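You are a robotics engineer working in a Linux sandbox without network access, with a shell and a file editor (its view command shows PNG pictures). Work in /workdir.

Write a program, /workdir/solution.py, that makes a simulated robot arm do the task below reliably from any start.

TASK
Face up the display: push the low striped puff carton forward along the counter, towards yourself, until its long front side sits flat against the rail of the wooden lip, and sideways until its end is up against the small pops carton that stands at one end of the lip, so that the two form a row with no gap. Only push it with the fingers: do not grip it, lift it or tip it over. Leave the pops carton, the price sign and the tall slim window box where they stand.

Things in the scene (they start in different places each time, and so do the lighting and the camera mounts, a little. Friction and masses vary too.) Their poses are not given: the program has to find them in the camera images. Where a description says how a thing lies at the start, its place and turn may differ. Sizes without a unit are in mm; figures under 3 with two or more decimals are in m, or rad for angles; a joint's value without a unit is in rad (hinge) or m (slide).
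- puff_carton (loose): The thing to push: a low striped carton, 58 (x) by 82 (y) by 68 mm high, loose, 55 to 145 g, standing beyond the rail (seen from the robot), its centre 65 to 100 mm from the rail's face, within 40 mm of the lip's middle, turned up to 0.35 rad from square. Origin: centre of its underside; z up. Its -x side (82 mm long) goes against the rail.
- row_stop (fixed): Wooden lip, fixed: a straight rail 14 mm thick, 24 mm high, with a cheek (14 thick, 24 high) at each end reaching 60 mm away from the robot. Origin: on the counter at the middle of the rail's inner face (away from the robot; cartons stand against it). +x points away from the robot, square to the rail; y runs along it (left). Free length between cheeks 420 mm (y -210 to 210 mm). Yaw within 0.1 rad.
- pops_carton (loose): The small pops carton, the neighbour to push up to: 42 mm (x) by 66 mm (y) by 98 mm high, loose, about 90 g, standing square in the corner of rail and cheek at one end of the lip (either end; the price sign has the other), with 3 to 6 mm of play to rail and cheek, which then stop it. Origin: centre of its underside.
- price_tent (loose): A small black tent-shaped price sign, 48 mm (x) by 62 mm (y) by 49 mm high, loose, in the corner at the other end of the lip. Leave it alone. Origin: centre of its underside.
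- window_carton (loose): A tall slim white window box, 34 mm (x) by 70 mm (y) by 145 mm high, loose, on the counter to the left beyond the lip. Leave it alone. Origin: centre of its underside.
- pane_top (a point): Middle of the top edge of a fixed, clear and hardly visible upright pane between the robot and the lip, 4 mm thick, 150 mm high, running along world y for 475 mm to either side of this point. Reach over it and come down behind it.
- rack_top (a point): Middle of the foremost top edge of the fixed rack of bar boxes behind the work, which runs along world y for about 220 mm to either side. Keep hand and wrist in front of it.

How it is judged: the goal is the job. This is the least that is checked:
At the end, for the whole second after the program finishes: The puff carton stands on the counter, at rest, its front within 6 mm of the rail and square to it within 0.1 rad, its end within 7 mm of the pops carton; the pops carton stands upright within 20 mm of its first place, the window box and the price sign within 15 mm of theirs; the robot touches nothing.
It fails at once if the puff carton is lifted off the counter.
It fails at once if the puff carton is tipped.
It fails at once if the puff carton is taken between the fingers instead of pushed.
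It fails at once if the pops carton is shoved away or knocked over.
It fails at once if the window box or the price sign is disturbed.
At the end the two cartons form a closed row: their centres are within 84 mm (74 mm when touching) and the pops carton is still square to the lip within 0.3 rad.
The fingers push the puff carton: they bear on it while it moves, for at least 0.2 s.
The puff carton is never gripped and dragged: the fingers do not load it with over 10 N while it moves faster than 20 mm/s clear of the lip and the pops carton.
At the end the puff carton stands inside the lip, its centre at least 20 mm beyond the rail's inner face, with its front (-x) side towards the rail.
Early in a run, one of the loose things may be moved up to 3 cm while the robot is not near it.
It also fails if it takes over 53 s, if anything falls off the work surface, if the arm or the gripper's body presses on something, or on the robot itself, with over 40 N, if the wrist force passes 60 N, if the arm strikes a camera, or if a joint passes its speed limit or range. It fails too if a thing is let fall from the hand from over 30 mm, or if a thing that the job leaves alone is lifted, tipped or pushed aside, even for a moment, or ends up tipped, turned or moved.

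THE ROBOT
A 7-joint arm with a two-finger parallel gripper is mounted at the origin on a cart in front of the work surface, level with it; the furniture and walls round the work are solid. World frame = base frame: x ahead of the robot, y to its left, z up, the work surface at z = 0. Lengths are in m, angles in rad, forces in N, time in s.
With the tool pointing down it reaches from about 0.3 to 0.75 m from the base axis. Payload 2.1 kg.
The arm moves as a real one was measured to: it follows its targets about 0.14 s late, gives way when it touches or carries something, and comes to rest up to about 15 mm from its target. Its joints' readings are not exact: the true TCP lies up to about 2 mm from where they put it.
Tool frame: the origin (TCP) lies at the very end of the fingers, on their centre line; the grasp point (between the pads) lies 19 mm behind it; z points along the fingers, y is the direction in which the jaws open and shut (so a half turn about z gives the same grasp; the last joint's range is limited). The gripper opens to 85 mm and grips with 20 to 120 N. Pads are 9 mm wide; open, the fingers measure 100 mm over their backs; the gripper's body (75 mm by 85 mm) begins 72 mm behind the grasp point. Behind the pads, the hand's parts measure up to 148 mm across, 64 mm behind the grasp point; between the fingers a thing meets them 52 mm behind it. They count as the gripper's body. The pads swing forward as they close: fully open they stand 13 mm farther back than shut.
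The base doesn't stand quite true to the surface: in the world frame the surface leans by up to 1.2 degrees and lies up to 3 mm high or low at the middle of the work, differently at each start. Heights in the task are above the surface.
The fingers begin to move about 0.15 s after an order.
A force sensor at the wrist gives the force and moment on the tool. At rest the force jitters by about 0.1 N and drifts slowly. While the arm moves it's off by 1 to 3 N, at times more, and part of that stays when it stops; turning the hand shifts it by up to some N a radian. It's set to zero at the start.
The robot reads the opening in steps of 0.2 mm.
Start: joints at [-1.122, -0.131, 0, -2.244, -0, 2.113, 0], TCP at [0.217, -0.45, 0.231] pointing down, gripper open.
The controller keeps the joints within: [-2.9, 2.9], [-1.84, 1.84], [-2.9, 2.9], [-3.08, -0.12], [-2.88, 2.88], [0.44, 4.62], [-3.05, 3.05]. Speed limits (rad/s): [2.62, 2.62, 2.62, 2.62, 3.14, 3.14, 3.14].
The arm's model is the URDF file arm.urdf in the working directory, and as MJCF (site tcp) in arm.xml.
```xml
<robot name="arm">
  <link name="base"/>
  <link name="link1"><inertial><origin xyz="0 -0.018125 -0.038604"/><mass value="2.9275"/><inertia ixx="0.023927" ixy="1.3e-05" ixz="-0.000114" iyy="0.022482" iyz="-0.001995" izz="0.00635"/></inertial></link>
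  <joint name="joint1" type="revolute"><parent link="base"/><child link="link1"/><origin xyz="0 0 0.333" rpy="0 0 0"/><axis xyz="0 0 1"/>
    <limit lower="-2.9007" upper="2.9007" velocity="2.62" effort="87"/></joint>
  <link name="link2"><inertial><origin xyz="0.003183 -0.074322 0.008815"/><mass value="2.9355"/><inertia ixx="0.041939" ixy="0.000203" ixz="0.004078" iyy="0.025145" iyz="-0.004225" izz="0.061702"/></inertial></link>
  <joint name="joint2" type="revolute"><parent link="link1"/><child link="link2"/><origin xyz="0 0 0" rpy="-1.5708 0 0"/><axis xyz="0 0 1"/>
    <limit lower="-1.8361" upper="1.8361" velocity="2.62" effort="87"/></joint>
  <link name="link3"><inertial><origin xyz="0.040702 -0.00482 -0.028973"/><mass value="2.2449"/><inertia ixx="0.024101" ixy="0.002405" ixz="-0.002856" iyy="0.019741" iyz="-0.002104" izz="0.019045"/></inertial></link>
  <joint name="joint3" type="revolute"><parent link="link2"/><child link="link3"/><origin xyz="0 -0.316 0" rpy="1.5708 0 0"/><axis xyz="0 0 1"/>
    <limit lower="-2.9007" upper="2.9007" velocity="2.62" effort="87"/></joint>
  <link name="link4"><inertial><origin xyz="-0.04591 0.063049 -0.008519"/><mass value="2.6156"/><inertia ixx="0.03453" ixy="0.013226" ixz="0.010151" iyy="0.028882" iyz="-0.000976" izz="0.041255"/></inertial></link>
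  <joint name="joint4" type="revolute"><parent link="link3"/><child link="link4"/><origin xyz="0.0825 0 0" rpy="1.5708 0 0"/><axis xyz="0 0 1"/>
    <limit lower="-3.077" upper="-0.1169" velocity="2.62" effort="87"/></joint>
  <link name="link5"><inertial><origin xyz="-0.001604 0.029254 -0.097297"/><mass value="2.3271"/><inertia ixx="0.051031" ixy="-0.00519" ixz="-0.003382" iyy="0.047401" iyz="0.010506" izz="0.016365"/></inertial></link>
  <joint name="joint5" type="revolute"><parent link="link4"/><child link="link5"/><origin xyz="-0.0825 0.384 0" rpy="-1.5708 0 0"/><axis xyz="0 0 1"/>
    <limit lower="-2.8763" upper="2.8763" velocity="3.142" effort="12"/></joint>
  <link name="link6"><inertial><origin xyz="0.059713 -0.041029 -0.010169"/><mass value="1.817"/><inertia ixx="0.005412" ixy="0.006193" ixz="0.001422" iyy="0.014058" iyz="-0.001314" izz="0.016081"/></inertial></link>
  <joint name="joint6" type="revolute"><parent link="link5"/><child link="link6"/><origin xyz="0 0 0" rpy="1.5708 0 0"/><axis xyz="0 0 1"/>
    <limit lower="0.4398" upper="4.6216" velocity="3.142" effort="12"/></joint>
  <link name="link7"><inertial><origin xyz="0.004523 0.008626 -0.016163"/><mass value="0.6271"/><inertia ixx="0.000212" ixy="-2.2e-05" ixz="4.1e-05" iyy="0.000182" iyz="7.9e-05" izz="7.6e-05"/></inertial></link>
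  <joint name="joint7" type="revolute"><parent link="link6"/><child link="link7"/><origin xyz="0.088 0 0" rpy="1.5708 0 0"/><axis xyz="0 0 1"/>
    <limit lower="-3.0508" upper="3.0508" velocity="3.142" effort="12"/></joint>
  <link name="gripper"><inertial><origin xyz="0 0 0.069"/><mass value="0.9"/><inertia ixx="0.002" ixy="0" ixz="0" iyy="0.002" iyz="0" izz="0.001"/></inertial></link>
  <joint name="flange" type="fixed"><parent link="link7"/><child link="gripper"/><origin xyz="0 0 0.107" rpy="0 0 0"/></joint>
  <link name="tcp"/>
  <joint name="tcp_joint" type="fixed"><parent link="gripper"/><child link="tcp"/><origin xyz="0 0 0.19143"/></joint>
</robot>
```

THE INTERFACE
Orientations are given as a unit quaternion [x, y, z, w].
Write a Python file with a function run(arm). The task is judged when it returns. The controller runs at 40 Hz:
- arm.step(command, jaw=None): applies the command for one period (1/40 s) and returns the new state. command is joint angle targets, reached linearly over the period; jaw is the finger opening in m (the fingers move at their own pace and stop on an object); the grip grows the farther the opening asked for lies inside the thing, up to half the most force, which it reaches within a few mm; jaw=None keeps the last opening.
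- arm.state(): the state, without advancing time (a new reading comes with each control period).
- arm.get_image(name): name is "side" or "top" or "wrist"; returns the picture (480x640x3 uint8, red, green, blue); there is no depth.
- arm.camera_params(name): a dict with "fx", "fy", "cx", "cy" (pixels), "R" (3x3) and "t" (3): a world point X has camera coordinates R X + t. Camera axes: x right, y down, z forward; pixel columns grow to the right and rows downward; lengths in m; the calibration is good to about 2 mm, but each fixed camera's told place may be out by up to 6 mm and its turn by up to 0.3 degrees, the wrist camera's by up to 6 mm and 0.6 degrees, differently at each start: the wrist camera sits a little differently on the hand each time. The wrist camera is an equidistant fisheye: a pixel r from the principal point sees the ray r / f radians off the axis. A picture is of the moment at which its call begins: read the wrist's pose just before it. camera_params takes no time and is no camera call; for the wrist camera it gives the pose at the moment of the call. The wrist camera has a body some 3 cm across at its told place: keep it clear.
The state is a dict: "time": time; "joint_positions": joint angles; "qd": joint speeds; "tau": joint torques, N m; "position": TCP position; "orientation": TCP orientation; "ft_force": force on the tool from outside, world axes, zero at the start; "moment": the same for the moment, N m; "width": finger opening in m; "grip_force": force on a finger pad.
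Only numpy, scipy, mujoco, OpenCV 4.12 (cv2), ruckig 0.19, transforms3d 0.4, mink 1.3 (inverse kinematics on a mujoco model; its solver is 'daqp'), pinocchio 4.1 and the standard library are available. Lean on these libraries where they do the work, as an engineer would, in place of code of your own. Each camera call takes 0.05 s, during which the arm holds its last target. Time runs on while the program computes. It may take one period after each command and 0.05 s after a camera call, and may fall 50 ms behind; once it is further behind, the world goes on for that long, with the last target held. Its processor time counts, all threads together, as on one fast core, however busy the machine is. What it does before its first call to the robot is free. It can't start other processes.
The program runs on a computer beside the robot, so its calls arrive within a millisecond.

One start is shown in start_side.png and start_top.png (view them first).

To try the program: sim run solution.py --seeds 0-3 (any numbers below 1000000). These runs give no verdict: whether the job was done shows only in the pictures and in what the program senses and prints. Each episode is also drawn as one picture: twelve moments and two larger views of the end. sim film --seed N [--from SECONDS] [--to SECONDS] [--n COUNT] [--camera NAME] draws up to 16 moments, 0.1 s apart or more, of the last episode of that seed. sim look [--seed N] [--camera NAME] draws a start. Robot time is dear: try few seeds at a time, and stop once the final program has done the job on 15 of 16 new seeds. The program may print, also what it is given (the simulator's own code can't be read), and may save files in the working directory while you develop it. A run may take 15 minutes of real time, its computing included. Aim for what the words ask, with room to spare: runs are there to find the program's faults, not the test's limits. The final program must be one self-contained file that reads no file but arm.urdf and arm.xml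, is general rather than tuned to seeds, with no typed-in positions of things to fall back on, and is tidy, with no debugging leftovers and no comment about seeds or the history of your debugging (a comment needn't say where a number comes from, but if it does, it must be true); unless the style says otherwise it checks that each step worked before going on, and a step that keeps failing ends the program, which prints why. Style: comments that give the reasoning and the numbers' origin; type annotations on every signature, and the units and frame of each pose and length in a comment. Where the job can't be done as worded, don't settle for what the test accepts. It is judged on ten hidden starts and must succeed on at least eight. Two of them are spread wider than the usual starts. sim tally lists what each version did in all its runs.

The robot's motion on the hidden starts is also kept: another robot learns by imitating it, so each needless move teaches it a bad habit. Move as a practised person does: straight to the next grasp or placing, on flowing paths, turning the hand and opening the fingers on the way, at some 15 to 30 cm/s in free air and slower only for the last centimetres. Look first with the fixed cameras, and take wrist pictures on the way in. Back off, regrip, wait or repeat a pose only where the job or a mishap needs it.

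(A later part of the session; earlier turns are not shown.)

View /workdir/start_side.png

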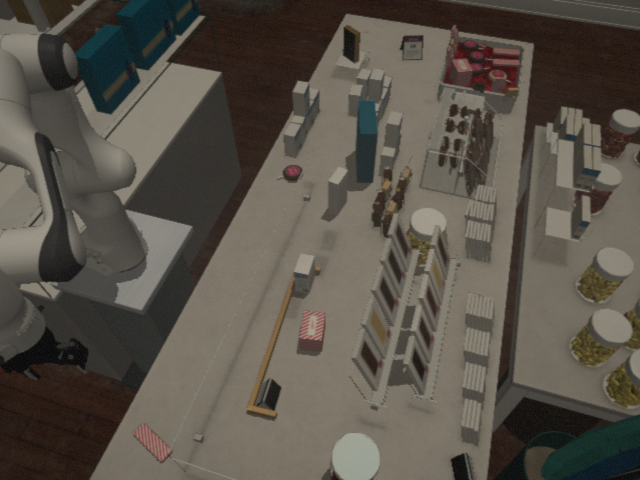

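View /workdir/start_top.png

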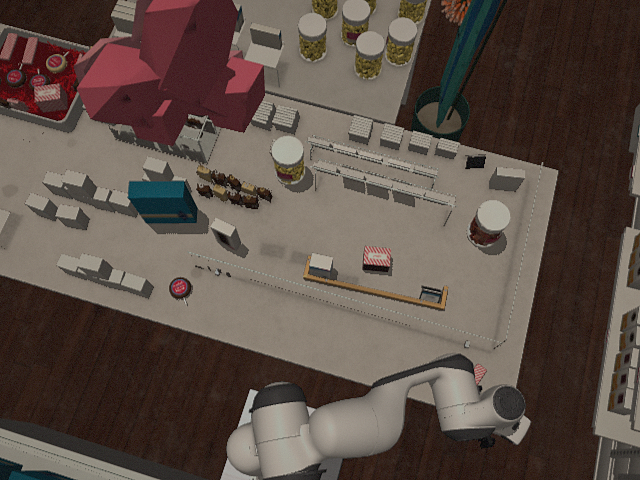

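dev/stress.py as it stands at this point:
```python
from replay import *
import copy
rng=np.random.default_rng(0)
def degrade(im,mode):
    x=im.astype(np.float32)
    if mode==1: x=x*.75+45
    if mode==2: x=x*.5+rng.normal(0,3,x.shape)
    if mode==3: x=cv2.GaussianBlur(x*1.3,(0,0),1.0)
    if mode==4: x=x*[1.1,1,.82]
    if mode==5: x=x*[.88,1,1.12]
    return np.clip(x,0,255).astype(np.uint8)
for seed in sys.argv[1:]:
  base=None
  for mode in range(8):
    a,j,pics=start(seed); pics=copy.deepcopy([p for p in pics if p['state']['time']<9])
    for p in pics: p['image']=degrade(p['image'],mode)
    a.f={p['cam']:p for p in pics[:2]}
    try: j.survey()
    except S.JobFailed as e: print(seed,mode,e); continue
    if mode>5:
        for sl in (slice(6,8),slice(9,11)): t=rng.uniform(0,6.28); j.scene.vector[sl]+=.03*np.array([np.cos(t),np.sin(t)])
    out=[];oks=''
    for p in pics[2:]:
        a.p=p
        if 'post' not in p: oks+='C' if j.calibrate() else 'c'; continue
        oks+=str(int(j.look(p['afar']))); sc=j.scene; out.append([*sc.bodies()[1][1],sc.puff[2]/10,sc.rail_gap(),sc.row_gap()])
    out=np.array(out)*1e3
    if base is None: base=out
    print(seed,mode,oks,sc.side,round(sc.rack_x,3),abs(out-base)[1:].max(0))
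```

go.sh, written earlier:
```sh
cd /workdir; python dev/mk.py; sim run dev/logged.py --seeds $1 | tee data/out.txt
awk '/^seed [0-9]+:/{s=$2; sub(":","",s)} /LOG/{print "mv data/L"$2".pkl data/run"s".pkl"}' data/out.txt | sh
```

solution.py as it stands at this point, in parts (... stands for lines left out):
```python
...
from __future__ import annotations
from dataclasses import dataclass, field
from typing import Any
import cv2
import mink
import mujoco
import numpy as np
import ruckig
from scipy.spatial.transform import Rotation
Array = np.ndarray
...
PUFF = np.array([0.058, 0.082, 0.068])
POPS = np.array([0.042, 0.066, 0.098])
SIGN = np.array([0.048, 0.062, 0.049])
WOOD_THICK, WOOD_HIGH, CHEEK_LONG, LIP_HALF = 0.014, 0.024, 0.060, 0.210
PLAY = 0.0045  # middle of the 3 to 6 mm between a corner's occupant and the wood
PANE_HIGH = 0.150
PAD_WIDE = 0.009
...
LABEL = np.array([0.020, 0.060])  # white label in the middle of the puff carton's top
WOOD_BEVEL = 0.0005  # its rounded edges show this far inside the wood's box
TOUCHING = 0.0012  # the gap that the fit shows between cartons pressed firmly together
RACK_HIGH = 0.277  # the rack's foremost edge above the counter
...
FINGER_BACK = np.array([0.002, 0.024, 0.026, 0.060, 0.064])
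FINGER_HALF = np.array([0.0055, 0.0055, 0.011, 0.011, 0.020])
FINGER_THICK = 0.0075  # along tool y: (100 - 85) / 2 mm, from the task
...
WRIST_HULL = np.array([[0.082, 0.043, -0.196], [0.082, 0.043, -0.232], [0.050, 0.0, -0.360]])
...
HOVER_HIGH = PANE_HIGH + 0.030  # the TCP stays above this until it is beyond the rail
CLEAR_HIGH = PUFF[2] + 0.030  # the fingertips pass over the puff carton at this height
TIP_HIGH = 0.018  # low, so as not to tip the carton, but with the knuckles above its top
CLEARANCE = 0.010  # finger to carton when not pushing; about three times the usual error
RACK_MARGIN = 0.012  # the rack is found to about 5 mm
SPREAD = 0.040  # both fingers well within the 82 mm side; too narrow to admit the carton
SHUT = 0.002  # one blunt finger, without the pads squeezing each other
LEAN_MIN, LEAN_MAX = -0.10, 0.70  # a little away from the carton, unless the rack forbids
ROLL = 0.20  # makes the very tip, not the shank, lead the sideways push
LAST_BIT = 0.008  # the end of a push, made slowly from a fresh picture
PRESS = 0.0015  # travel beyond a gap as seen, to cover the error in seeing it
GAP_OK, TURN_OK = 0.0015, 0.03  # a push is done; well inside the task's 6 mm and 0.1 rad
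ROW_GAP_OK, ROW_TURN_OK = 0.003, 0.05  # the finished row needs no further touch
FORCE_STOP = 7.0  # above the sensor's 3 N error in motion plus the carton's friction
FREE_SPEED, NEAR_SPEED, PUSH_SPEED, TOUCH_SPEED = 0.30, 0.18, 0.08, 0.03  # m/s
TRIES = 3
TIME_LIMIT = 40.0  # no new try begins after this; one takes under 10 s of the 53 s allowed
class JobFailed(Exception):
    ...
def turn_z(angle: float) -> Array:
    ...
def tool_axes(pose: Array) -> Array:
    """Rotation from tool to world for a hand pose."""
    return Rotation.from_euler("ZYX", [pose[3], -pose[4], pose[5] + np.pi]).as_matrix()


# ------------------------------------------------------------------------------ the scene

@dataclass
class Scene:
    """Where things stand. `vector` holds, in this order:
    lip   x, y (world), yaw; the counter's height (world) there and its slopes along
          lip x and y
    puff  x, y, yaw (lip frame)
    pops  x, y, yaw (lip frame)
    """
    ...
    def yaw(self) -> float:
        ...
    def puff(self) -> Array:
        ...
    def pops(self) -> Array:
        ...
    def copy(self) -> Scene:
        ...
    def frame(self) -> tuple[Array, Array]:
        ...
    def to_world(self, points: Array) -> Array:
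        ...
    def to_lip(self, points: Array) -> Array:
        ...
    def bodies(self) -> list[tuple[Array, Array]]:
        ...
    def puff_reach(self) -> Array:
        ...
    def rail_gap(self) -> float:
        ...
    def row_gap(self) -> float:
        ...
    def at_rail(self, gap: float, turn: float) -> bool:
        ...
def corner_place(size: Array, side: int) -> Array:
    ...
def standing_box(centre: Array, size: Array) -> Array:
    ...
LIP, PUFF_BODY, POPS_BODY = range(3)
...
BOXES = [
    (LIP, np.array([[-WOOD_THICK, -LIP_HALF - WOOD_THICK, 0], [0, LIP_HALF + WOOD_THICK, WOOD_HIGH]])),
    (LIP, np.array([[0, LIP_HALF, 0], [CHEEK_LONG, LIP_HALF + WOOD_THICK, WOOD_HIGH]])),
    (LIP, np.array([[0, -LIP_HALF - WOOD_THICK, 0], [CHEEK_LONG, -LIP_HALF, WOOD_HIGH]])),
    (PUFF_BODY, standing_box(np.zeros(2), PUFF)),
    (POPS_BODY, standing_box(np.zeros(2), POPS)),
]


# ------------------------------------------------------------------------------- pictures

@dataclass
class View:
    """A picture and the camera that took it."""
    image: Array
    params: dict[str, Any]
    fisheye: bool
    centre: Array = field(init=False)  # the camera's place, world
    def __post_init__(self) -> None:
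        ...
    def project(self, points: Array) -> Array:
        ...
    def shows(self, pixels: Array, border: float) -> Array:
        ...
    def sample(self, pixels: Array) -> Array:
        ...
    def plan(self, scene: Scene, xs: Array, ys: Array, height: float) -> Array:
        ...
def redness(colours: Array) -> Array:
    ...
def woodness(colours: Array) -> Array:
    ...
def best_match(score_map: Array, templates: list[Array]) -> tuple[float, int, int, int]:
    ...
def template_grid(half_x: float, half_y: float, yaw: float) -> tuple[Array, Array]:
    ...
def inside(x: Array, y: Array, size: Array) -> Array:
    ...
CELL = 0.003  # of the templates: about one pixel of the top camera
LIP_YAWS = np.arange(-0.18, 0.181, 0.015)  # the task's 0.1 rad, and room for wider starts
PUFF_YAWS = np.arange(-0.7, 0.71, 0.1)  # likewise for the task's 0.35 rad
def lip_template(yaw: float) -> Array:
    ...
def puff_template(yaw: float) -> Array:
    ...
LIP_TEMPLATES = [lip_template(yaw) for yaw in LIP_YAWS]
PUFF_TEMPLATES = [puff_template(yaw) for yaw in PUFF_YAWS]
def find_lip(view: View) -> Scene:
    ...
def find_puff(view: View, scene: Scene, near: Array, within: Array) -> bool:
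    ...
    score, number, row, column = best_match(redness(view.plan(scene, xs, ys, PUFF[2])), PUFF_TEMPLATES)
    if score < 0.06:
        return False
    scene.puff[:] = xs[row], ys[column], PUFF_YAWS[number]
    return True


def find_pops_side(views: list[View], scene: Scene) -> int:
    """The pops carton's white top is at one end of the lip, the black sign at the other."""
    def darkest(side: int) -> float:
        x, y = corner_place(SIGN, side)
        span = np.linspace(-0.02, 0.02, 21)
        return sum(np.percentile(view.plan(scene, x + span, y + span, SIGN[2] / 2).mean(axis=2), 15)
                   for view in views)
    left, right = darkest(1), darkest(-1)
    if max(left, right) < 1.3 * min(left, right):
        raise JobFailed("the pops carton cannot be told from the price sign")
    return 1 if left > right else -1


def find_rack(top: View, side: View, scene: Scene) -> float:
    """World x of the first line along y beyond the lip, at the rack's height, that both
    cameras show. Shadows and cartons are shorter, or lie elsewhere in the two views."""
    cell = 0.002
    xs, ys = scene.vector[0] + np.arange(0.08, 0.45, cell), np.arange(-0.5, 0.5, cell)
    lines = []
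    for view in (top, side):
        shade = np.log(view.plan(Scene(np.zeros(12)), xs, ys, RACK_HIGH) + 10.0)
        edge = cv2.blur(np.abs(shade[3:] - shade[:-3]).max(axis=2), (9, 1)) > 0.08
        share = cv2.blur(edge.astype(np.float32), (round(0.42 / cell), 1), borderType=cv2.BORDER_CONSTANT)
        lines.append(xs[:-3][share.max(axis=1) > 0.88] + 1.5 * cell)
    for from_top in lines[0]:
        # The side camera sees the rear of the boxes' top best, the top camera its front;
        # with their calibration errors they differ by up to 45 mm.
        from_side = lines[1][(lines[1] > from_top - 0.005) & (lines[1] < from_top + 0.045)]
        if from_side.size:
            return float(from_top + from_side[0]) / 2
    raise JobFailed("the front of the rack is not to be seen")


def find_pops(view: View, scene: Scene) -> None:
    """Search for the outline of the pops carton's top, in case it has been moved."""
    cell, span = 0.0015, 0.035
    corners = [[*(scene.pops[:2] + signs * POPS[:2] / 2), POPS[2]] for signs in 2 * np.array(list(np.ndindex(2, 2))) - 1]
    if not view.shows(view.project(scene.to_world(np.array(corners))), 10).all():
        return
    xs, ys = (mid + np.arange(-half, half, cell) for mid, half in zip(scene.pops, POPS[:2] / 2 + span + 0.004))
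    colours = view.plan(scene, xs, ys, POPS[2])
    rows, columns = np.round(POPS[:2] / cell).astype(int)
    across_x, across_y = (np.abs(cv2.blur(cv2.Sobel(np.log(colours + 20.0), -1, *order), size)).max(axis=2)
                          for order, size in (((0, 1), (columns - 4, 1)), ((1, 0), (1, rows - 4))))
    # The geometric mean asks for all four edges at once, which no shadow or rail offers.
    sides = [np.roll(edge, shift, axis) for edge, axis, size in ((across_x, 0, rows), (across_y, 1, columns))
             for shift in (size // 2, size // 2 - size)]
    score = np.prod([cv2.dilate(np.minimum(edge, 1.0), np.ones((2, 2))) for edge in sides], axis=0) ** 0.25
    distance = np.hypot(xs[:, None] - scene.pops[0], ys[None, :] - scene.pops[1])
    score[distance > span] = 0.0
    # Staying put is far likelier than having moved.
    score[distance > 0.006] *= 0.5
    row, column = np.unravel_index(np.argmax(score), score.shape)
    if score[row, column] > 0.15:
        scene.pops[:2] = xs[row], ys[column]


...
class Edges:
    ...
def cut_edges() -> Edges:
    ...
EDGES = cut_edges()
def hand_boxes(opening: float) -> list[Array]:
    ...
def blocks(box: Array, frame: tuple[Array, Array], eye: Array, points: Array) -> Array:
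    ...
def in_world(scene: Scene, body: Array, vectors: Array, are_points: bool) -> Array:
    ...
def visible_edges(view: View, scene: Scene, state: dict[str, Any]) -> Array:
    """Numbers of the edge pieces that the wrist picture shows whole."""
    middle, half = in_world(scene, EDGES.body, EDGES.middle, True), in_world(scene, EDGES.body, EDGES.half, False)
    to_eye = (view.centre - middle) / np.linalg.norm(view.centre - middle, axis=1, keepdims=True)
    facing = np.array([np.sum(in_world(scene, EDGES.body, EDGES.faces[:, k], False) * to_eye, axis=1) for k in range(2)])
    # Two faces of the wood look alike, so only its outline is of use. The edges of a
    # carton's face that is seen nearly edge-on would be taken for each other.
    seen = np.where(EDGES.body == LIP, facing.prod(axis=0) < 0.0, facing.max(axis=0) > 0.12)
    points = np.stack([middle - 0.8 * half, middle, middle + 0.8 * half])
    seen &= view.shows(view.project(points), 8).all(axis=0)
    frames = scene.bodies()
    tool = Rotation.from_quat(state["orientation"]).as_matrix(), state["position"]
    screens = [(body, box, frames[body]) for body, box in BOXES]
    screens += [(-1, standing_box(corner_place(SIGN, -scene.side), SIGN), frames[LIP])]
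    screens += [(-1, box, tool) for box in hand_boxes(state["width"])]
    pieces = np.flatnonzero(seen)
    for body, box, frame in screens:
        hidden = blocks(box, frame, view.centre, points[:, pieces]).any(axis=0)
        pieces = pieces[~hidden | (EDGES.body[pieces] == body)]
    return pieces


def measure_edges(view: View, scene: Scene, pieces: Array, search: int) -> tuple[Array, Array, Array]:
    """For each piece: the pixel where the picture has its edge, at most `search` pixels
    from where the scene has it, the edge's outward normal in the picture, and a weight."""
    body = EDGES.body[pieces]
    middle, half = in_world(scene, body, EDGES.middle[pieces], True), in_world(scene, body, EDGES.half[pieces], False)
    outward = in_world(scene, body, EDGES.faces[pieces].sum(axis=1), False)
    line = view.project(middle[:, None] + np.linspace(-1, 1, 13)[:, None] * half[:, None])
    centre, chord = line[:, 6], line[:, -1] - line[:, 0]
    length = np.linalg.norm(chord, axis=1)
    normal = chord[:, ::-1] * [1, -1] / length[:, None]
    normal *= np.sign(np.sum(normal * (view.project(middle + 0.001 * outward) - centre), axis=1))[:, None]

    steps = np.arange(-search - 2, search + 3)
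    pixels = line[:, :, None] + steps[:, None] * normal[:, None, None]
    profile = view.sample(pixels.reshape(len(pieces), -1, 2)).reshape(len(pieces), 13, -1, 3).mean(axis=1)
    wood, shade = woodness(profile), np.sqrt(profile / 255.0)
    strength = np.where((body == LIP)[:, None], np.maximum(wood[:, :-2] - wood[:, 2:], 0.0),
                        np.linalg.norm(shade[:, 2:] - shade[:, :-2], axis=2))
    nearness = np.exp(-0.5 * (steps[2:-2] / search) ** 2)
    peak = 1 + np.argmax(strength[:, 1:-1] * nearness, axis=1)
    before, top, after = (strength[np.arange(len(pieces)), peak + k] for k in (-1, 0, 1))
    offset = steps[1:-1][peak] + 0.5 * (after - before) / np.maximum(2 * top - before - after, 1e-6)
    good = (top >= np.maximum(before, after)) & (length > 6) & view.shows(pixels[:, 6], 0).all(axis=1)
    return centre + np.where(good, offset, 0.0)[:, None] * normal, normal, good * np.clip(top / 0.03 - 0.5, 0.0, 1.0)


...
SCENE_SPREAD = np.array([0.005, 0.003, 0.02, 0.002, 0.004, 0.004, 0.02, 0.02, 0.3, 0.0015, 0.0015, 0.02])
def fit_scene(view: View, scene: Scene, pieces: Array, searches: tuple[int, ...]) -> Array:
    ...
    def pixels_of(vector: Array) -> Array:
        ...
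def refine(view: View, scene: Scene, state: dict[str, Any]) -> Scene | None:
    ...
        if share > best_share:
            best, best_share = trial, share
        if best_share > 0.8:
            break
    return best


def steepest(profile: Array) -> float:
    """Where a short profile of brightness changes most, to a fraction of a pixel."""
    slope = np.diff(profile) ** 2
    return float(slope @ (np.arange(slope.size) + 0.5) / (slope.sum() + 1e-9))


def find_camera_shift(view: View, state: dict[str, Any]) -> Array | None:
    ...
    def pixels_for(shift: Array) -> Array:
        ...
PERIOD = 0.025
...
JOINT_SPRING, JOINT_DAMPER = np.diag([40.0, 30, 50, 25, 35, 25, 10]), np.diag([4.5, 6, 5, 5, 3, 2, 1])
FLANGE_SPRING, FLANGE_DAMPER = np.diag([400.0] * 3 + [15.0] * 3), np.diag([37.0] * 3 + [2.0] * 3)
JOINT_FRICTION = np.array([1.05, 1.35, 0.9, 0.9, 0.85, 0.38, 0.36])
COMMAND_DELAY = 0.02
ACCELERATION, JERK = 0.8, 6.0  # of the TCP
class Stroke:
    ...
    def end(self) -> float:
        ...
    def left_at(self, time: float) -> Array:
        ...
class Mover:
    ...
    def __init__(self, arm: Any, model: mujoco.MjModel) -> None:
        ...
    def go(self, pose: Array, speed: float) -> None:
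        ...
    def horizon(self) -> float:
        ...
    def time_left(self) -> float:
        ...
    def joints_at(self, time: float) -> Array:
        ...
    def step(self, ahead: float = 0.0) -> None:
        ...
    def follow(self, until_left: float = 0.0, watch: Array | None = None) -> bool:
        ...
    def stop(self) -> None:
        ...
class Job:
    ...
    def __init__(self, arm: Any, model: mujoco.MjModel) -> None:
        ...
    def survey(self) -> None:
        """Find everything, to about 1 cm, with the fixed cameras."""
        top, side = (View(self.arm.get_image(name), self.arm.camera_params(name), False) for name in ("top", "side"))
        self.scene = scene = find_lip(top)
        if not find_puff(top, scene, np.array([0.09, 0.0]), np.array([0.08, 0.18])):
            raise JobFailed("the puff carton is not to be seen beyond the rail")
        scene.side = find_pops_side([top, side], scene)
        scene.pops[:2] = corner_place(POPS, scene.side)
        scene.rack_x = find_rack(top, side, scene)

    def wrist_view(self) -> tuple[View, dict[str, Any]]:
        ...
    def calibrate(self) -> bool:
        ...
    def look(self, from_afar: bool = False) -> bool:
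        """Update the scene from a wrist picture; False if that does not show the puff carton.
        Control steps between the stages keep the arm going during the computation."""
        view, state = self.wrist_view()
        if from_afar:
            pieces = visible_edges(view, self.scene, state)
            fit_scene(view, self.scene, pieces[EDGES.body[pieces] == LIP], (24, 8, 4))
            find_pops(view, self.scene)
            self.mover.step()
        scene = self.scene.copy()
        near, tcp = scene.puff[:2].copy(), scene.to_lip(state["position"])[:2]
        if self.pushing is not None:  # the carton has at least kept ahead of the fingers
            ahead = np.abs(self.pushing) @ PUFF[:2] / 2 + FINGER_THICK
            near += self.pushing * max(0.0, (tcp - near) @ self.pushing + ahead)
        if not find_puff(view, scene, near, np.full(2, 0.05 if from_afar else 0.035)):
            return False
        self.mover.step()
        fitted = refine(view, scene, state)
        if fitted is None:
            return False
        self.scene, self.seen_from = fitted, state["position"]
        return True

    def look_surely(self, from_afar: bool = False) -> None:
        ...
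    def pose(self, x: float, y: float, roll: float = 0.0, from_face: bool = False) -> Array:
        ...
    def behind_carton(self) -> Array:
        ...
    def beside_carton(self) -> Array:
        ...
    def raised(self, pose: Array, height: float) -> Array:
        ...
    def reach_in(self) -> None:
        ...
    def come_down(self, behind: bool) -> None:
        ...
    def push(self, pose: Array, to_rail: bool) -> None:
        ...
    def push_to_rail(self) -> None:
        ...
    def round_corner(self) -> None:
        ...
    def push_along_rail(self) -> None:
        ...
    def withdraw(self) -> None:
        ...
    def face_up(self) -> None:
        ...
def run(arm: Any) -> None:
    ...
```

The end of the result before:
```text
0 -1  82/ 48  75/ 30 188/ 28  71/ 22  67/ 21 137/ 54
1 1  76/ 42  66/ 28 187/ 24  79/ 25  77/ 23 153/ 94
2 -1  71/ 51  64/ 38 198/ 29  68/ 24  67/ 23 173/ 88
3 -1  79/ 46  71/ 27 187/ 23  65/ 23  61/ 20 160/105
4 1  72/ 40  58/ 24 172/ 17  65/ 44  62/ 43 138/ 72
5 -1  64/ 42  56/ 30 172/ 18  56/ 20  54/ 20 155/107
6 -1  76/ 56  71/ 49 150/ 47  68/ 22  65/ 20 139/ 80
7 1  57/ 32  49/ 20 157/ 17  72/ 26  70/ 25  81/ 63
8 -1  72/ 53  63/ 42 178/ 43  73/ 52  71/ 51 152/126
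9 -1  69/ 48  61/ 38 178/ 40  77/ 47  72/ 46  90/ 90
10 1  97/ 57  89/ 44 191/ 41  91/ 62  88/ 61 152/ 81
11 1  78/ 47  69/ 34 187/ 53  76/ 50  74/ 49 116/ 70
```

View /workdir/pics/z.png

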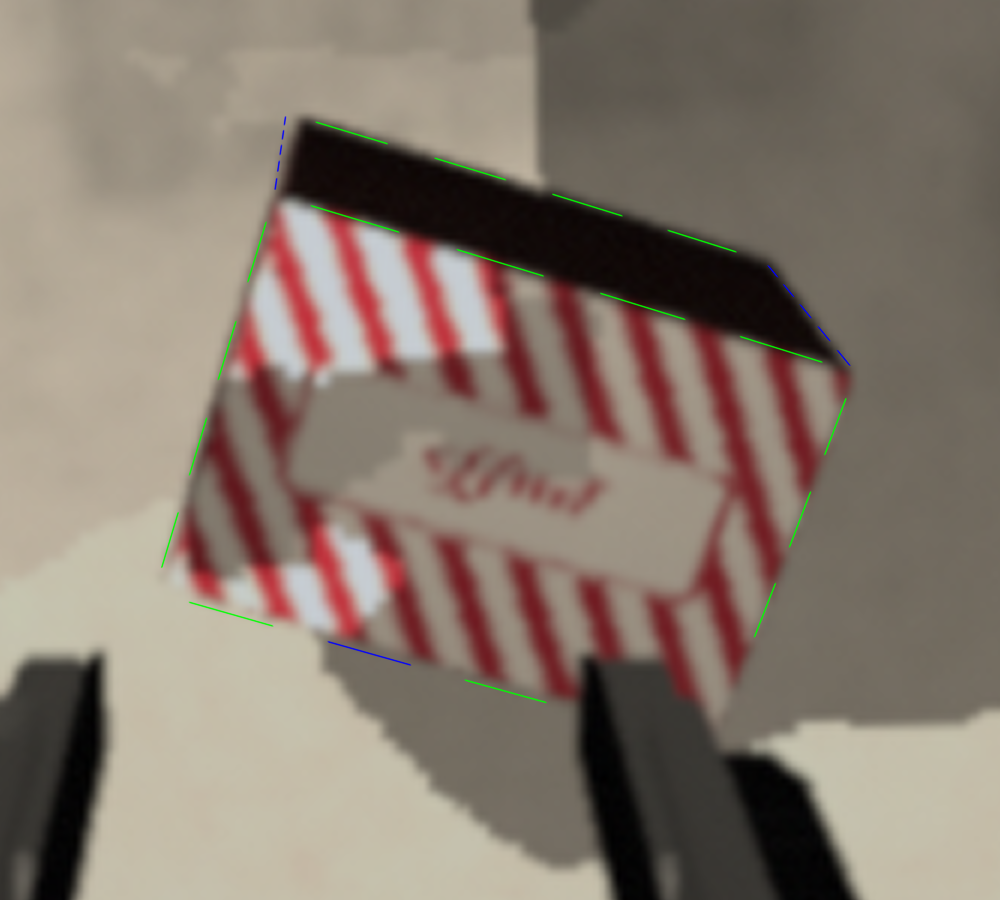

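```bash
cd /workdir; python - <<'E'
s=open('solution.py').read()
a=s.index("def find_pops_side"); b=s.index("def find_rack")
s=s[:a]+'''def find_pops_side(top: View, side: View, scene: Scene) -> int:
    """Which end of the lip the pops carton has. The black sign makes the other corner the
    darker in both views, the more so where the top camera would see the carton's white top."""
    def brightness(end: int) -> float:
        x, y = corner_place(SIGN, end)
        total = 0.0
        for view, height, half in ((top, POPS[2], 0.014), (top, 0.035, 0.028), (side, 0.035, 0.028)):
            span = np.linspace(-half, half, 21)
            total += np.log(np.percentile(view.plan(scene, x + span, y + span, height).max(axis=2), 5) + 10.0)
        return total

    lead = brightness(1) - brightness(-1)  # usually 2 or more, one way or the other
    if abs(lead) < 0.2:
        raise JobFailed("the pops carton cannot be told from the price sign")
    return 1 if lead > 0 else -1


'''+s[b:]
s=s.replace("find_pops_side([top, side], scene)","find_pops_side(top, side, scene)")
s=s.replace('''    seen &= view.shows(view.project(points), 8).all(axis=0)
''','''    pixels = view.project(points)
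    seen &= view.shows(pixels, 8).all(axis=0) & (np.linalg.norm(pixels[2] - pixels[0], axis=1) > 5)
''').replace(" & (length > 6) & view"," & view")
s=s.replace("    length = np.linalg.norm(chord, axis=1)\n    normal = chord[:, ::-1] * [1, -1] / length[:, None]","    normal = chord[:, ::-1] * [1, -1] / np.linalg.norm(chord, axis=1, keepdims=True)")
open('solution.py','w').write(s)
E
python dev/stress.py 1 2 5 7 8 9 10
```

```text
1 0 C1111111 1 0.775 [0. 0. 0. 0. 0. 0.]
1 1 C1111111 1 0.777 [0.1 0.1 0.2 0.5 0.2 0.5]
1 2 C1111111 1 0.77 [0.3 0.3 0.4 0.3 0.1 1.1]
1 3 C1111111 1 0.776 [0.1 0.2 0.8 0.5 0.3 1.1]
1 4 C1111111 1 0.775 [0.4 0.6 2.6 0.2 0.4 3.2]
1 5 C1111111 1 0.775 [0.2 0.2 0.2 0.2 0.2 1. ]
1 6 C1111111 1 0.775 [0.1 0.2 0.2 0.2 0.1 1. ]
1 7 C1111111 1 0.775 [0.  0.1 0.1 0.1 0.  0.9]
2 0 C111111111111 -1 0.773 [0. 0. 0. 0. 0. 0.]
2 1 C111111111111 -1 0.779 [ 0.3  0.2  0.6  0.3  0.3 11.8]
2 2 C111111111111 -1 0.773 [0.2 0.2 0.3 0.3 0.4 2.6]
2 3 C111111111111 -1 0.777 [ 0.6  0.3  1.2  0.2  0.3 12.2]
2 4 C111111111111 -1 0.773 [0.3 0.4 0.5 0.2 0.5 2.4]
2 5 C111111111111 -1 0.773 [0.2 0.2 0.4 0.2 0.2 2.4]
2 6 C111111111111 -1 0.773 [ 0.3  0.2  0.6  0.3  0.2 24.9]
2 7 C111111111111 -1 0.773 [ 0.3  0.7  0.8  0.3  0.8 23.3]
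5 0 C1111111111 -1 0.764 [0. 0. 0. 0. 0. 0.]
5 1 C1111111111 -1 0.769 [1.2 0.2 2.  1.5 1.5 0.5]
5 2 C1111111111 -1 0.763 [1.1 0.2 1.2 1.3 1.3 1.2]
5 3 C1111111111 -1 0.768 [0.2 0.4 0.9 0.9 0.3 1.8]
5 4 C1111111111 -1 0.764 [1.1 0.3 0.7 1.2 1.3 0.3]
5 5 C1111111111 -1 0.764 [0.1 0.1 0.5 0.6 0.1 1.9]
5 6 C1111111111 -1 0.764 [1.1 0.2 1.4 1.4 1.3 0.6]
5 7 C1111111111 -1 0.764 [0.5 0.2 0.5 0.5 0.5 1.4]
7 0 C1111111111 1 0.771 [0. 0. 0. 0. 0. 0.]
7 1 C1111111111 1 0.772 [0.2 0.3 0.5 0.8 0.3 0.6]
7 2 C1111111111 1 0.77 [0.2 0.3 0.3 0.5 0.2 0.7]
7 3 C1111111111 1 0.774 [0.2 0.5 0.3 0.5 0.4 0.6]
7 4 C1111111111 1 0.771 [0.3 0.6 1.1 0.8 0.4 0.7]
7 5 C1111111111 1 0.771 [0.3 0.4 0.4 0.8 0.4 0.7]
7 6 C1111111111 1 0.771 [0.4 0.7 0.4 0.7 0.3 0.7]
7 7 C1111111111 1 0.771 [ 0.3  0.2  2.2  0.7  0.2 34.6]
8 0 C1111111111111 -1 0.772 [0. 0. 0. 0. 0. 0.]
8 1 C1111111111111 -1 0.774 [0.3 0.2 0.5 0.3 0.2 0.7]
8 2 C1111111111111 -1 0.768 [0.2 0.3 0.7 0.3 0.3 0.9]
8 3 C1111111111111 -1 0.773 [0.4 0.3 0.7 0.8 0.4 0.8]
8 4 C1111111111111 -1 0.773 [0.3 0.3 0.4 0.5 0.5 0.8]
8 5 C1111111111111 -1 0.772 [0.2 0.1 0.4 0.3 0.1 0.3]
8 6 C1111111111111 -1 0.772 [ 0.2  0.1  1.2  2.5  6.4 30.8]
8 7 C1111111111111 -1 0.772 [ 0.2  0.1  1.   3.5  6.4 28.5]
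9 0 CCC111111 -1 0.777 [0. 0. 0. 0. 0. 0.]
9 1 CCC111111 -1 0.778 [0.2 0.4 0.3 0.3 0.2 0.5]
9 2 CCC111111 -1 0.776 [0.1 0.3 0.4 0.5 0.3 0.5]
9 3 CCC111111 -1 0.778 [0.4 0.3 0.5 0.8 0.2 0.5]
9 4 CCC111111 -1 0.776 [0.3 0.2 0.3 0.7 0.6 0.7]
9 5 CCC111111 -1 0.777 [0.1 0.4 0.4 0.9 0.1 0.3]
9 6 CCC111111 -1 0.777 [0.2 0.3 0.4 0.6 0.2 0.7]
9 7 CCC111111 -1 0.777 [0.3 0.3 0.1 0.3 0.3 0.4]
10 0 C11111111 1 0.775 [0. 0. 0. 0. 0. 0.]
10 1 C11111111 1 0.778 [0.2 0.3 0.6 0.4 0.2 0.7]
10 2 C11111111 1 0.77 [0.6 0.2 0.9 0.6 0.3 0.5]
10 3 C11111111 1 0.778 [0.3 0.3 0.7 0.5 0.4 1.1]
10 4 C11111111 1 0.775 [0.3 0.4 0.4 0.4 0.3 0.7]
10 5 C11111111 1 0.775 [0.2 0.2 0.3 0.3 0.2 0.6]
10 6 C11111111 1 0.775 [0.1 0.2 0.9 0.3 0.1 1.4]
10 7 C11111111 1 0.775 [0.1 0.3 0.3 0.2 0.1 0.4]
```

```bash
cd /workdir; python - <<'E'
s=open('solution.py').read()
a=s.index("def find_pops(view"); b=s.index("@dataclass\nclass Edges")
s=s[:a]+'''def search_pops(view: View, scene: Scene) -> Array:
    """Where (x, y; lip frame), within 35 mm of the scene's place for it, the outline of the
    pops carton's top shows best."""
    cell, span = 0.0015, 0.035
    xs, ys = (mid + np.arange(-half, half, cell) for mid, half in zip(scene.pops, POPS[:2] / 2 + span + 0.004))
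    shade = np.log(view.plan(scene, xs, ys, POPS[2]) + 20.0)
    rows, columns = np.round(POPS[:2] / cell).astype(int)
    across_x, across_y = (np.abs(cv2.blur(cv2.Sobel(shade, -1, *order), size)).max(axis=2)
                          for order, size in (((0, 1), (columns - 4, 1)), ((1, 0), (1, rows - 4))))
    sides = [np.roll(edge, shift, axis) for edge, axis, size in ((across_x, 0, rows), (across_y, 1, columns))
             for shift in (size // 2, size // 2 - size)]
    # The product asks for all four edges at once, which no shadow or rail offers.
    score = np.prod([cv2.dilate(np.minimum(edge, 1.0), np.ones((2, 2))) for edge in sides], axis=0)
    score[np.hypot(xs[:, None] - scene.pops[0], ys[None, :] - scene.pops[1]) > span] = 0.0
    row, column = np.unravel_index(np.argmax(score), score.shape)
    return np.array([xs[row], ys[column]])


'''+s[b:]
s=s.replace('''def steepest(''','''def follow_pops(view: View, scene: Scene, state: dict[str, Any]) -> None:
    """If the pops carton has been moved, put it where it now is. Staying put is far likelier,
    and a shadow can hide its edges, so the new place must fit clearly better."""
    def share_at(place: Array) -> float:
        trial = scene.copy()
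        trial.pops[:2] = place
        pieces = visible_edges(view, trial, state)
        agrees = fit_scene(view, trial, pieces[EDGES.body[pieces] == POPS_BODY], (5, 3))
        return agrees.sum() / max(agrees.size, 14)

    here = share_at(scene.pops[:2])
    if here < 0.6:
        place = search_pops(view, scene)
        if share_at(place) > max(0.6, here + 0.2):
            scene.pops[:2] = place


def steepest(''')
s=s.replace('''            find_pops(view, self.scene)
            self.mover.step()
''','''            self.mover.step()
            follow_pops(view, self.scene, state)
            self.mover.step()
''')
open('solution.py','w').write(s)
E
python dev/stress.py 1 2 5 9 10 | awk '{print}' | grep -v " 0 C"; sh dev/go.sh 0,3,4,6,11,12
```

```text
1 1 C1111111 1 0.777 [0.4 0.1 0.4 0.8 0.3 0.4]
1 2 C1111111 1 0.77 [0.3 0.1 0.2 0.5 0.3 0.8]
1 3 C1111111 1 0.776 [0.3 0.2 0.8 0.3 0.5 1.4]
1 4 C1111111 1 0.775 [0.8 0.2 1.1 0.7 0.8 1.2]
1 5 C1111111 1 0.775 [0.5 0.1 0.2 0.4 0.5 0.2]
1 6 C1111111 1 0.775 [0.6 0.2 0.3 0.5 0.6 1.5]
1 7 C1111111 1 0.775 [0.5 0.2 0.6 0.1 0.7 1.1]
2 1 C111111111111 -1 0.779 [0.1 0.1 0.3 0.2 0.7 5.8]
2 2 C111111111111 -1 0.773 [0.1 0.3 0.6 0.4 0.3 5.8]
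2 3 C111111111111 -1 0.777 [0.5 0.4 0.8 0.3 0.1 5.1]
2 4 C111111111111 -1 0.773 [0.3 0.5 0.7 0.2 0.7 3.9]
2 5 C111111111111 -1 0.773 [0.1 0.3 0.4 0.3 0.6 6.2]
2 6 C111111111111 -1 0.773 [ 0.1  0.3  0.7  0.3  0.3 25. ]
2 7 C111111111111 -1 0.773 [ 0.2  0.6  0.7  0.2  1.1 23.8]
5 1 C1111111111 -1 0.769 [0.9 0.4 0.5 2.  0.8 1.3]
5 2 C1111111111 -1 0.763 [0.1 0.2 0.5 0.8 0.2 0.4]
5 3 C1111111111 -1 0.768 [0.9 0.3 0.9 2.4 0.9 0.7]
5 4 C1111111111 -1 0.764 [0.2 0.3 0.4 0.3 0.2 1.1]
5 5 C1111111111 -1 0.764 [0.2 0.3 0.7 1.1 0.3 1.2]
5 6 C1111111111 -1 0.764 [0.2 0.1 0.5 0.6 0.2 1.4]
5 7 C1111111111 -1 0.764 [1.2 0.2 1.4 1.2 1.4 0.4]
9 1 CCC111111 -1 0.778 [0.1 0.2 0.3 0.5 0.2 0.6]
9 2 CCC111111 -1 0.776 [0.2 0.2 0.2 0.3 0.1 0.5]
9 3 CCC111111 -1 0.778 [0.3 0.4 0.9 0.3 0.1 0.6]
9 4 CCC111111 -1 0.776 [0.2 0.4 0.5 0.4 0.3 0.5]
9 5 CCC111111 -1 0.777 [0.1 0.3 0.2 0.5 0.1 0.3]
9 6 CCC111111 -1 0.777 [0.1 0.4 0.2 0.6 0.1 1.1]
9 7 CCC111111 -1 0.777 [0.1 0.3 0.3 0.4 0.1 0.8]
10 1 C11111111 1 0.778 [0.3 0.4 1.2 0.5 0.4 1.3]
10 2 C11111111 1 0.769 [0.3 0.4 1.4 0.3 0.4 1.3]
10 3 C11111111 1 0.778 [0.6 0.4 1.5 0.2 0.4 1.1]
10 4 C11111111 1 0.775 [0.3 0.4 1.2 0.2 0.3 1.6]
10 5 C11111111 1 0.775 [0.2 0.4 0.3 0.2 0.1 0.5]
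10 6 C11111111 1 0.775 [0.1 0.4 0.6 0.2 0.2 0.5]
10 7 C11111111 1 0.775 [0.1 0.2 0.4 0.2 0.1 0.4]
seed 0: ran (11.38 s, 0.08 s of it while the program computed)
  peaks (forces smoothed over 0.04 s; joint_speed as a share of its limit): {'wrist_N': 2.16, 'joint_speed': 0.26}
  printed:
    2.53 1 [ 564.2  -14.2 -105.    -0.9    0.5    2.5   94.2   32.5  154.6   25.6 -173.9   12.5] tcp [ 53.2  19.5 179.9] gap 65.2 131.2 F [-1.2  0.4  0. ] 89ms
    3.06 1 [ 564.1  -13.6 -104.5   -0.7    1.8    3.9   94.2   32.4  160.6   25.9 -174.7    9.7] tcp [128.7  35.6 123.2] gap 65.2 131.9 F [-1.2 -0.7 -0.8] 98ms
    4.73 1 [ 563.6  -13.7 -103.1   -1.1    2.3    4.    58.    37.2    3.5   26.4 -174.7    7. ] tcp [94.7 36.3 20.9] gap 29.0 136.8 F [-1.2 -0.8  0.2] 62ms
    5.36 1 [ 563.4  -13.6 -102.5   -1.2    1.6    4.    29.6   37.8    1.7   26.  -174.7    9.6] tcp [65.  37.2 18.2] gap 0.6 137.3 F [-0.9 -0.5 -0.3] 54ms
    8.06 1 [ 563.6  -15.7 -103.2   -2.    -0.2    4.6   29.5  -72.7    2.3   26.4 -175.     3.6] tcp [ 37.5 -22.5  18.8] gap 0.5 27.1 F [-1.2 -0.2 -0.4] 63ms
    8.61 1 [ 563.7  -16.7 -102.7   -2.2   -1.3    6.2   29.4 -100.1    0.8   26.5 -175.7    1.5] tcp [ 36.3 -49.8  19.1] gap 0.4 0.4 F [-1.2  0.1 -0.1] 57ms
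    9.81 1 [ 563.6  -16.  -102.6   -3.3   -1.9    6.4   29.2 -100.4   -0.1   26.3 -175.6    1.3] tcp [ 35.9 -38.2 117.8] gap 0.2 0.0 F [-1.3 -0.6  0.6] 57ms
    Done: the puff carton is 0.2 mm from the rail, turned -0.000 rad, 0.0 mm from the pops carton.
    LOG 17584822 shift [-2.6  1.1  3.6] rack 0.769 maxlean 0.24
seed 3: ran (10.37 s, 0.12 s of it while the program computed)
  peaks (forces smoothed over 0.04 s; joint_speed as a share of its limit): {'wrist_N': 2.37, 'joint_speed': 0.3}
  printed:
    2.29 1 [ 559.2  -81.5    8.2   -3.2    1.5    2.9   66.9   -0.1 -239.8   23.7 -167.4   10.3] tcp [ 45.3 -19.9 182.2] gap 37.9 92.0 F [-0.2  0.6  1.3] 125ms
    2.69 1 [ 559.1  -80.     7.7   -4.2    3.8    4.3   67.2   -1.5 -234.2   23.7 -168.4    9.7] tcp [104.9  -6.8 129.7] gap 38.2 91.8 F [ 0.3 -0.3 -1.3] 102ms
    4.04 1 [ 558.9  -79.8    7.4   -2.5    4.9    4.3   52.6   -3.8 -109.8   24.1 -168.4    7.2] tcp [94.4 -6.9 17.9] gap 23.6 89.4 F [ 0.3 -0.4 -0.2] 71ms
    4.47 1 [ 558.5  -79.2    6.2   -5.6    6.6    4.3   34.2   -9.7    0.4   24.3 -168.3    6.5] tcp [70.5 -8.4 19.4] gap 5.2 83.4 F [-0.5 -0.2  0.1] 56ms
    4.92 1 [ 558.2  -76.5    7.9   -6.3    8.3    3.9   28.7  -12.6   -6.8   23.  -167.6   16.7] tcp [ 64.7 -11.4  19.9] gap -0.3 79.8 F [ 0.   0.5 -0.6] 50ms
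    6.87 1 [ 558.2  -82.     8.6   -5.9    7.2    4.5   28.4  -61.4   -3.5   24.4 -169.2   10.7] tcp [ 38.8 -11.6  17.8] gap -0.6 32.5 F [-0.1  0.3 -0.9] 70ms
    7.59 1 [ 558.6  -83.     9.3   -6.5    7.7    5.2   28.4  -93.6   -0.3   25.1 -169.6    9.5] tcp [ 35.3 -43.9  19. ] gap -0.6 0.8 F [-0.1 -0.1 -0.6] 58ms
    8.79 1 [ 558.8  -82.4    7.8   -7.     8.     4.9   28.4  -93.8    1.    24.8 -169.5    2. ] tcp [ 35.4 -32.3 117.2] gap -0.6 0.5 F [-0.5  0.   0.1] 48ms
    Done: the puff carton is -0.6 mm from the rail, turned 0.001 rad, 0.5 mm from the pops carton.
    LOG 17583369 shift [ 0.5 -0.4  3.2] rack 0.766 maxlean 0.10
seed 4: ran (10.98 s, 0.11 s of it while the program computed)
  peaks (forces smoothed over 0.04 s; joint_speed as a share of its limit): {'wrist_N': 2.21, 'joint_speed': 0.31}
  printed:
    2.66 1 [ 539.9  103.5  -87.1    2.    -0.7   -0.8   86.5  -10.9 -231.7   26.1  173.9    1.8] tcp [ 44.7 -31.4 177.1] gap 57.5 109.6 F [0.5 0.9 1.1] 100ms
    3.11 1 [ 539.2  103.2  -87.3    1.2   -4.9   -2.1   87.2  -10.3 -228.7   26.7  174.7   -3.2] tcp [116.3 -14.7 127.2] gap 58.2 109.8 F [ 2.   0.  -0.5] 96ms
    4.66 1 [539.3 104.1 -87.6   1.3  -6.1  -2.3  59.1 -17.6   3.4  26.5 175.   -3.9] tcp [ 95.2 -18.   18.8] gap 30.1 117.4 F [ 2.1 -0.1  0.2] 47ms
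    5.28 1 [539.5 103.5 -87.9   1.3  -4.   -2.2  29.9 -17.1   0.9  26.1 174.8  -7. ] tcp [ 65.1 -17.6  18.4] gap 0.9 116.7 F [ 2.6 -0.5  0.2] 54ms
    7.73 1 [540.  104.1 -89.6   1.1  -5.6  -1.7  29.5  75.4  -0.8  26.6 174.7   2.8] tcp [37.7 24.9 18.2] gap 0.5 24.2 F [ 2.  -0.8 -0.1] 53ms
    8.21 1 [539.8 104.6 -89.3   1.1  -6.5  -2.1  29.6 100.4  -1.9  26.5 175.5   4. ] tcp [36.4 49.9 18.2] gap 0.6 -0.1 F [ 1.6 -0.5 -0.4] 57ms
    9.41 1 [540.  104.9 -87.4   0.9  -6.7  -1.   29.3 100.8   3.6  26.2 175.7  -0.5] tcp [ 35.1  37.6 117. ] gap 0.3 -0.3 F [ 1. -0.  1.] 59ms
    Done: the puff carton is 0.3 mm from the rail, turned 0.004 rad, -0.3 mm from the pops carton.
    LOG 17585749 shift [ 1.5 -0.5 -3.4] rack 0.770 maxlean 0.04
seed 6: ran (10.83 s, 0.08 s of it while the program computed)
  peaks (forces smoothed over 0.04 s; joint_speed as a share of its limit): {'wrist_N': 2.16, 'joint_speed': 0.3}
  printed:
    2.51 1 [ 524.5   30.2  -31.6    1.2   -2.9    1.9  100.4   11.5 -121.    26.3 -173.4    4.7] tcp [ 53.5  -5.1 178.1] gap 71.4 109.7 F [-0.7  0.9  1.4] 89ms
    2.98 1 [ 523.7   31.6  -30.9    1.9   -7.     4.6  100.6   10.7 -118.6   26.7 -174.4    5.2] tcp [122.3   9.2 126.9] gap 71.6 109.9 F [-0.6  0.1 -0. ] 78ms
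    4.66 1 [ 523.6   30.2  -32.6    1.9   -7.9    4.8   57.7    8.5    1.3   26.5 -174.7    6.1] tcp [93.9  8.6 18.2] gap 28.7 108.0 F [-1.2 -0.2  0.6] 55ms
    5.26 1 [ 523.9   30.2  -32.4    2.5   -8.4    4.7   29.3    8.1    1.2   26.  -174.8    9.2] tcp [65.3  8.3 18.1] gap 0.3 107.7 F [-0.  -0.5 -0.1] 62ms
    7.56 1 [ 524.    29.5  -32.     2.1  -10.     4.    29.4  -73.3    3.6   26.3 -174.5    3.3] tcp [ 38.  -23.6  18.4] gap 0.4 25.9 F [-0.7 -0.5 -0.3] 52ms
    8.06 1 [ 524.2   28.6  -32.1    1.8  -11.2    4.    29.3  -99.8    3.6   26.5 -175.     2.5] tcp [ 36.6 -50.   18.6] gap 0.3 -0.0 F [-1.  -0.2  0.2] 49ms
    9.26 1 [ 524.1   29.8  -31.6    1.   -11.3    3.6   29.2 -100.4    2.    26.2 -175.1    7.1] tcp [ 35.1 -39.1 117.5] gap 0.2 -0.5 F [-0.9 -0.9  0.7] 50ms
    Done: the puff carton is 0.2 mm from the rail, turned 0.002 rad, -0.5 mm from the pops carton.
    LOG 17585044 shift [-0.1  1.4  4.4] rack 0.779 maxlean 0.00
seed 11: ran (10.57 s, 0.05 s of it while the program computed)
  peaks (forces smoothed over 0.04 s; joint_speed as a share of its limit): {'wrist_N': 2.14, 'joint_speed': 0.41}
  printed:
    2.35 1 [ 610.5  -73.5  -98.5   -3.3    2.1   -0.4   69.2   32.3 -297.3   25.2  173.1   -3.2] tcp [ 32.9  11.4 182.4] gap 40.2 65.6 F [1.1 0.  1.4] 102ms
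    2.77 0 [ 609.3  -76.1 -105.    -3.9    1.3   -0.9   69.2   32.3 -297.3   25.2  173.1   -3.2] tcp [ 33.6  14.2 183.1] gap 40.2 65.6 F [ 0.4 -0.2  0.2] 105ms
    2.92 1 [ 609.5  -75.9 -101.9   -6.1    2.    -2.3   71.4   31.9 -281.5   26.2  173.3    7.2] tcp [133.7  27.9 111.3] gap 42.4 66.2 F [ 0.5 -0.1 -0.6] 101ms
    4.33 1 [ 607.2  -73.7 -104.6   -5.     2.7   -2.1   55.4   26.3 -164.9   26.7  173.9   15.1] tcp [103.3  21.3  24.4] gap 26.4 72.4 F [ 0.5  0.  -0.3] 56ms
    4.85 1 [ 607.8  -74.1 -104.8   -5.2    3.    -2.2   35.5   22.8   -0.1   26.6  173.8   13.8] tcp [75.6 21.8 19.7] gap 6.5 75.8 F [0.5 0.1 0.3] 53ms
    5.35 1 [ 607.8  -74.3 -105.    -4.5    3.5   -1.7   28.6   23.3   -8.9   26.7  173.7   14. ] tcp [68.9 22.3 20.6] gap -0.4 75.3 F [ 0.8 -0.3  0.5] 62ms
    7.30 1 [ 607.8  -73.4 -106.    -4.1    3.5   -0.1   29.1   72.6   -1.    26.3  173.8    7.8] tcp [38.7 22.4 17.5] gap 0.1 26.0 F [ 0.7 -0.4 -0.3] 52ms
    7.80 1 [ 607.7  -72.5 -106.    -4.6    4.1   -0.5   29.2   98.9   -1.6   26.4  174.6    3.3] tcp [37.3 48.7 18. ] gap 0.2 0.6 F [ 0.6 -0.7  0.2] 50ms
    9.00 1 [ 608.1  -71.5 -103.8   -4.6    3.3    1.1   28.8  100.     0.    26.   174.9    0.7] tcp [ 36.9  36.  116.1] gap -0.2 -0.3 F [ 0.3 -0.6  1. ] 49ms
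    Done: the puff carton is -0.2 mm from the rail, turned 0.000 rad, -0.3 mm from the pops carton.
    LOG 17615955 shift [-3.9  1.7 -0.1] rack 0.767 maxlean 0.40
seed 12: ran (11.17 s, 0.05 s of it while the program computed)
  peaks (forces smoothed over 0.04 s; joint_speed as a share of its limit): {'wrist_N': 2.03, 'joint_speed': 0.29}
  printed:
    2.33 1 [ 606.7  -51.1  -75.8    1.4    4.2   -2.4   77.1  -21.9 -281.1   24.9  174.2  -12. ] tcp [ 49.5 -34.1 177.5] gap 48.1 120.9 F [ 0.2  0.2 -0.9] 83ms
    2.80 1 [ 606.4  -51.   -78.     1.7    5.3   -3.3   77.5  -21.7 -277.3   25.5  174.7   -5.7] tcp [121.9 -26.9 124.8] gap 48.5 121.1 F [-0.7 -0.4 -0.6] 86ms
    4.30 1 [606.2 -51.2 -77.3   1.4   8.6  -3.   54.9 -27.2 -80.5  25.6 174.6  -5.1] tcp [ 99.6 -28.9  25. ] gap 25.9 126.7 F [0.3 0.7 0.4] 67ms
    4.78 1 [605.9 -51.9 -76.7   1.5   8.4  -3.2  34.5 -29.   -5.1  25.4 174.4  -7.4] tcp [ 73.9 -29.   18.9] gap 5.5 128.2 F [0.3 0.1 0.4] 49ms
    5.22 1 [606.  -52.5 -76.2   1.9   9.1  -3.5  28.4 -28.2  -4.1  25.1 174.3 -11. ] tcp [ 67.8 -28.1  19.6] gap -0.6 127.2 F [0.6 0.3 0.3] 62ms
    7.83 1 [606.1 -50.3 -75.6   1.1  10.   -4.1  29.2  72.5  -2.4  26.  175.2  -0.5] tcp [38.1 22.4 18.6] gap 0.2 27.5 F [ 0.5 -0.6  0. ] 48ms
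    8.40 1 [605.9 -49.2 -75.6   0.5  10.4  -4.7  29.2 100.3  -0.3  26.4 176.1  -0.9] tcp [37.4 50.  19.2] gap 0.2 0.6 F [-0.1 -0.6 -0.3] 57ms
    9.60 1 [606.  -49.2 -74.3  -0.1  10.6  -4.5  29.1 100.9  -2.1  25.9 176.    2.3] tcp [ 37.6  37.6 117. ] gap 0.1 -0.1 F [-0.1  0.   0.9] 55ms
    Done: the puff carton is 0.1 mm from the rail, turned -0.002 rad, -0.1 mm from the pops carton.
    LOG 17611094 shift [ 2.  -1.1  3.8] rack 0.767 maxlean 0.40
seed 0 drawn, picture: /workdir/pics/film_37_0.png
seed 3 drawn, picture: /workdir/pics/film_37_3.png
seed 4 drawn, picture: /workdir/pics/film_37_4.png
seed 6 drawn, picture: /workdir/pics/film_37_6.png
seed 11 drawn, picture: /workdir/pics/film_37_11.png
seed 12 drawn, picture: /workdir/pics/film_37_12.png
6 run
```

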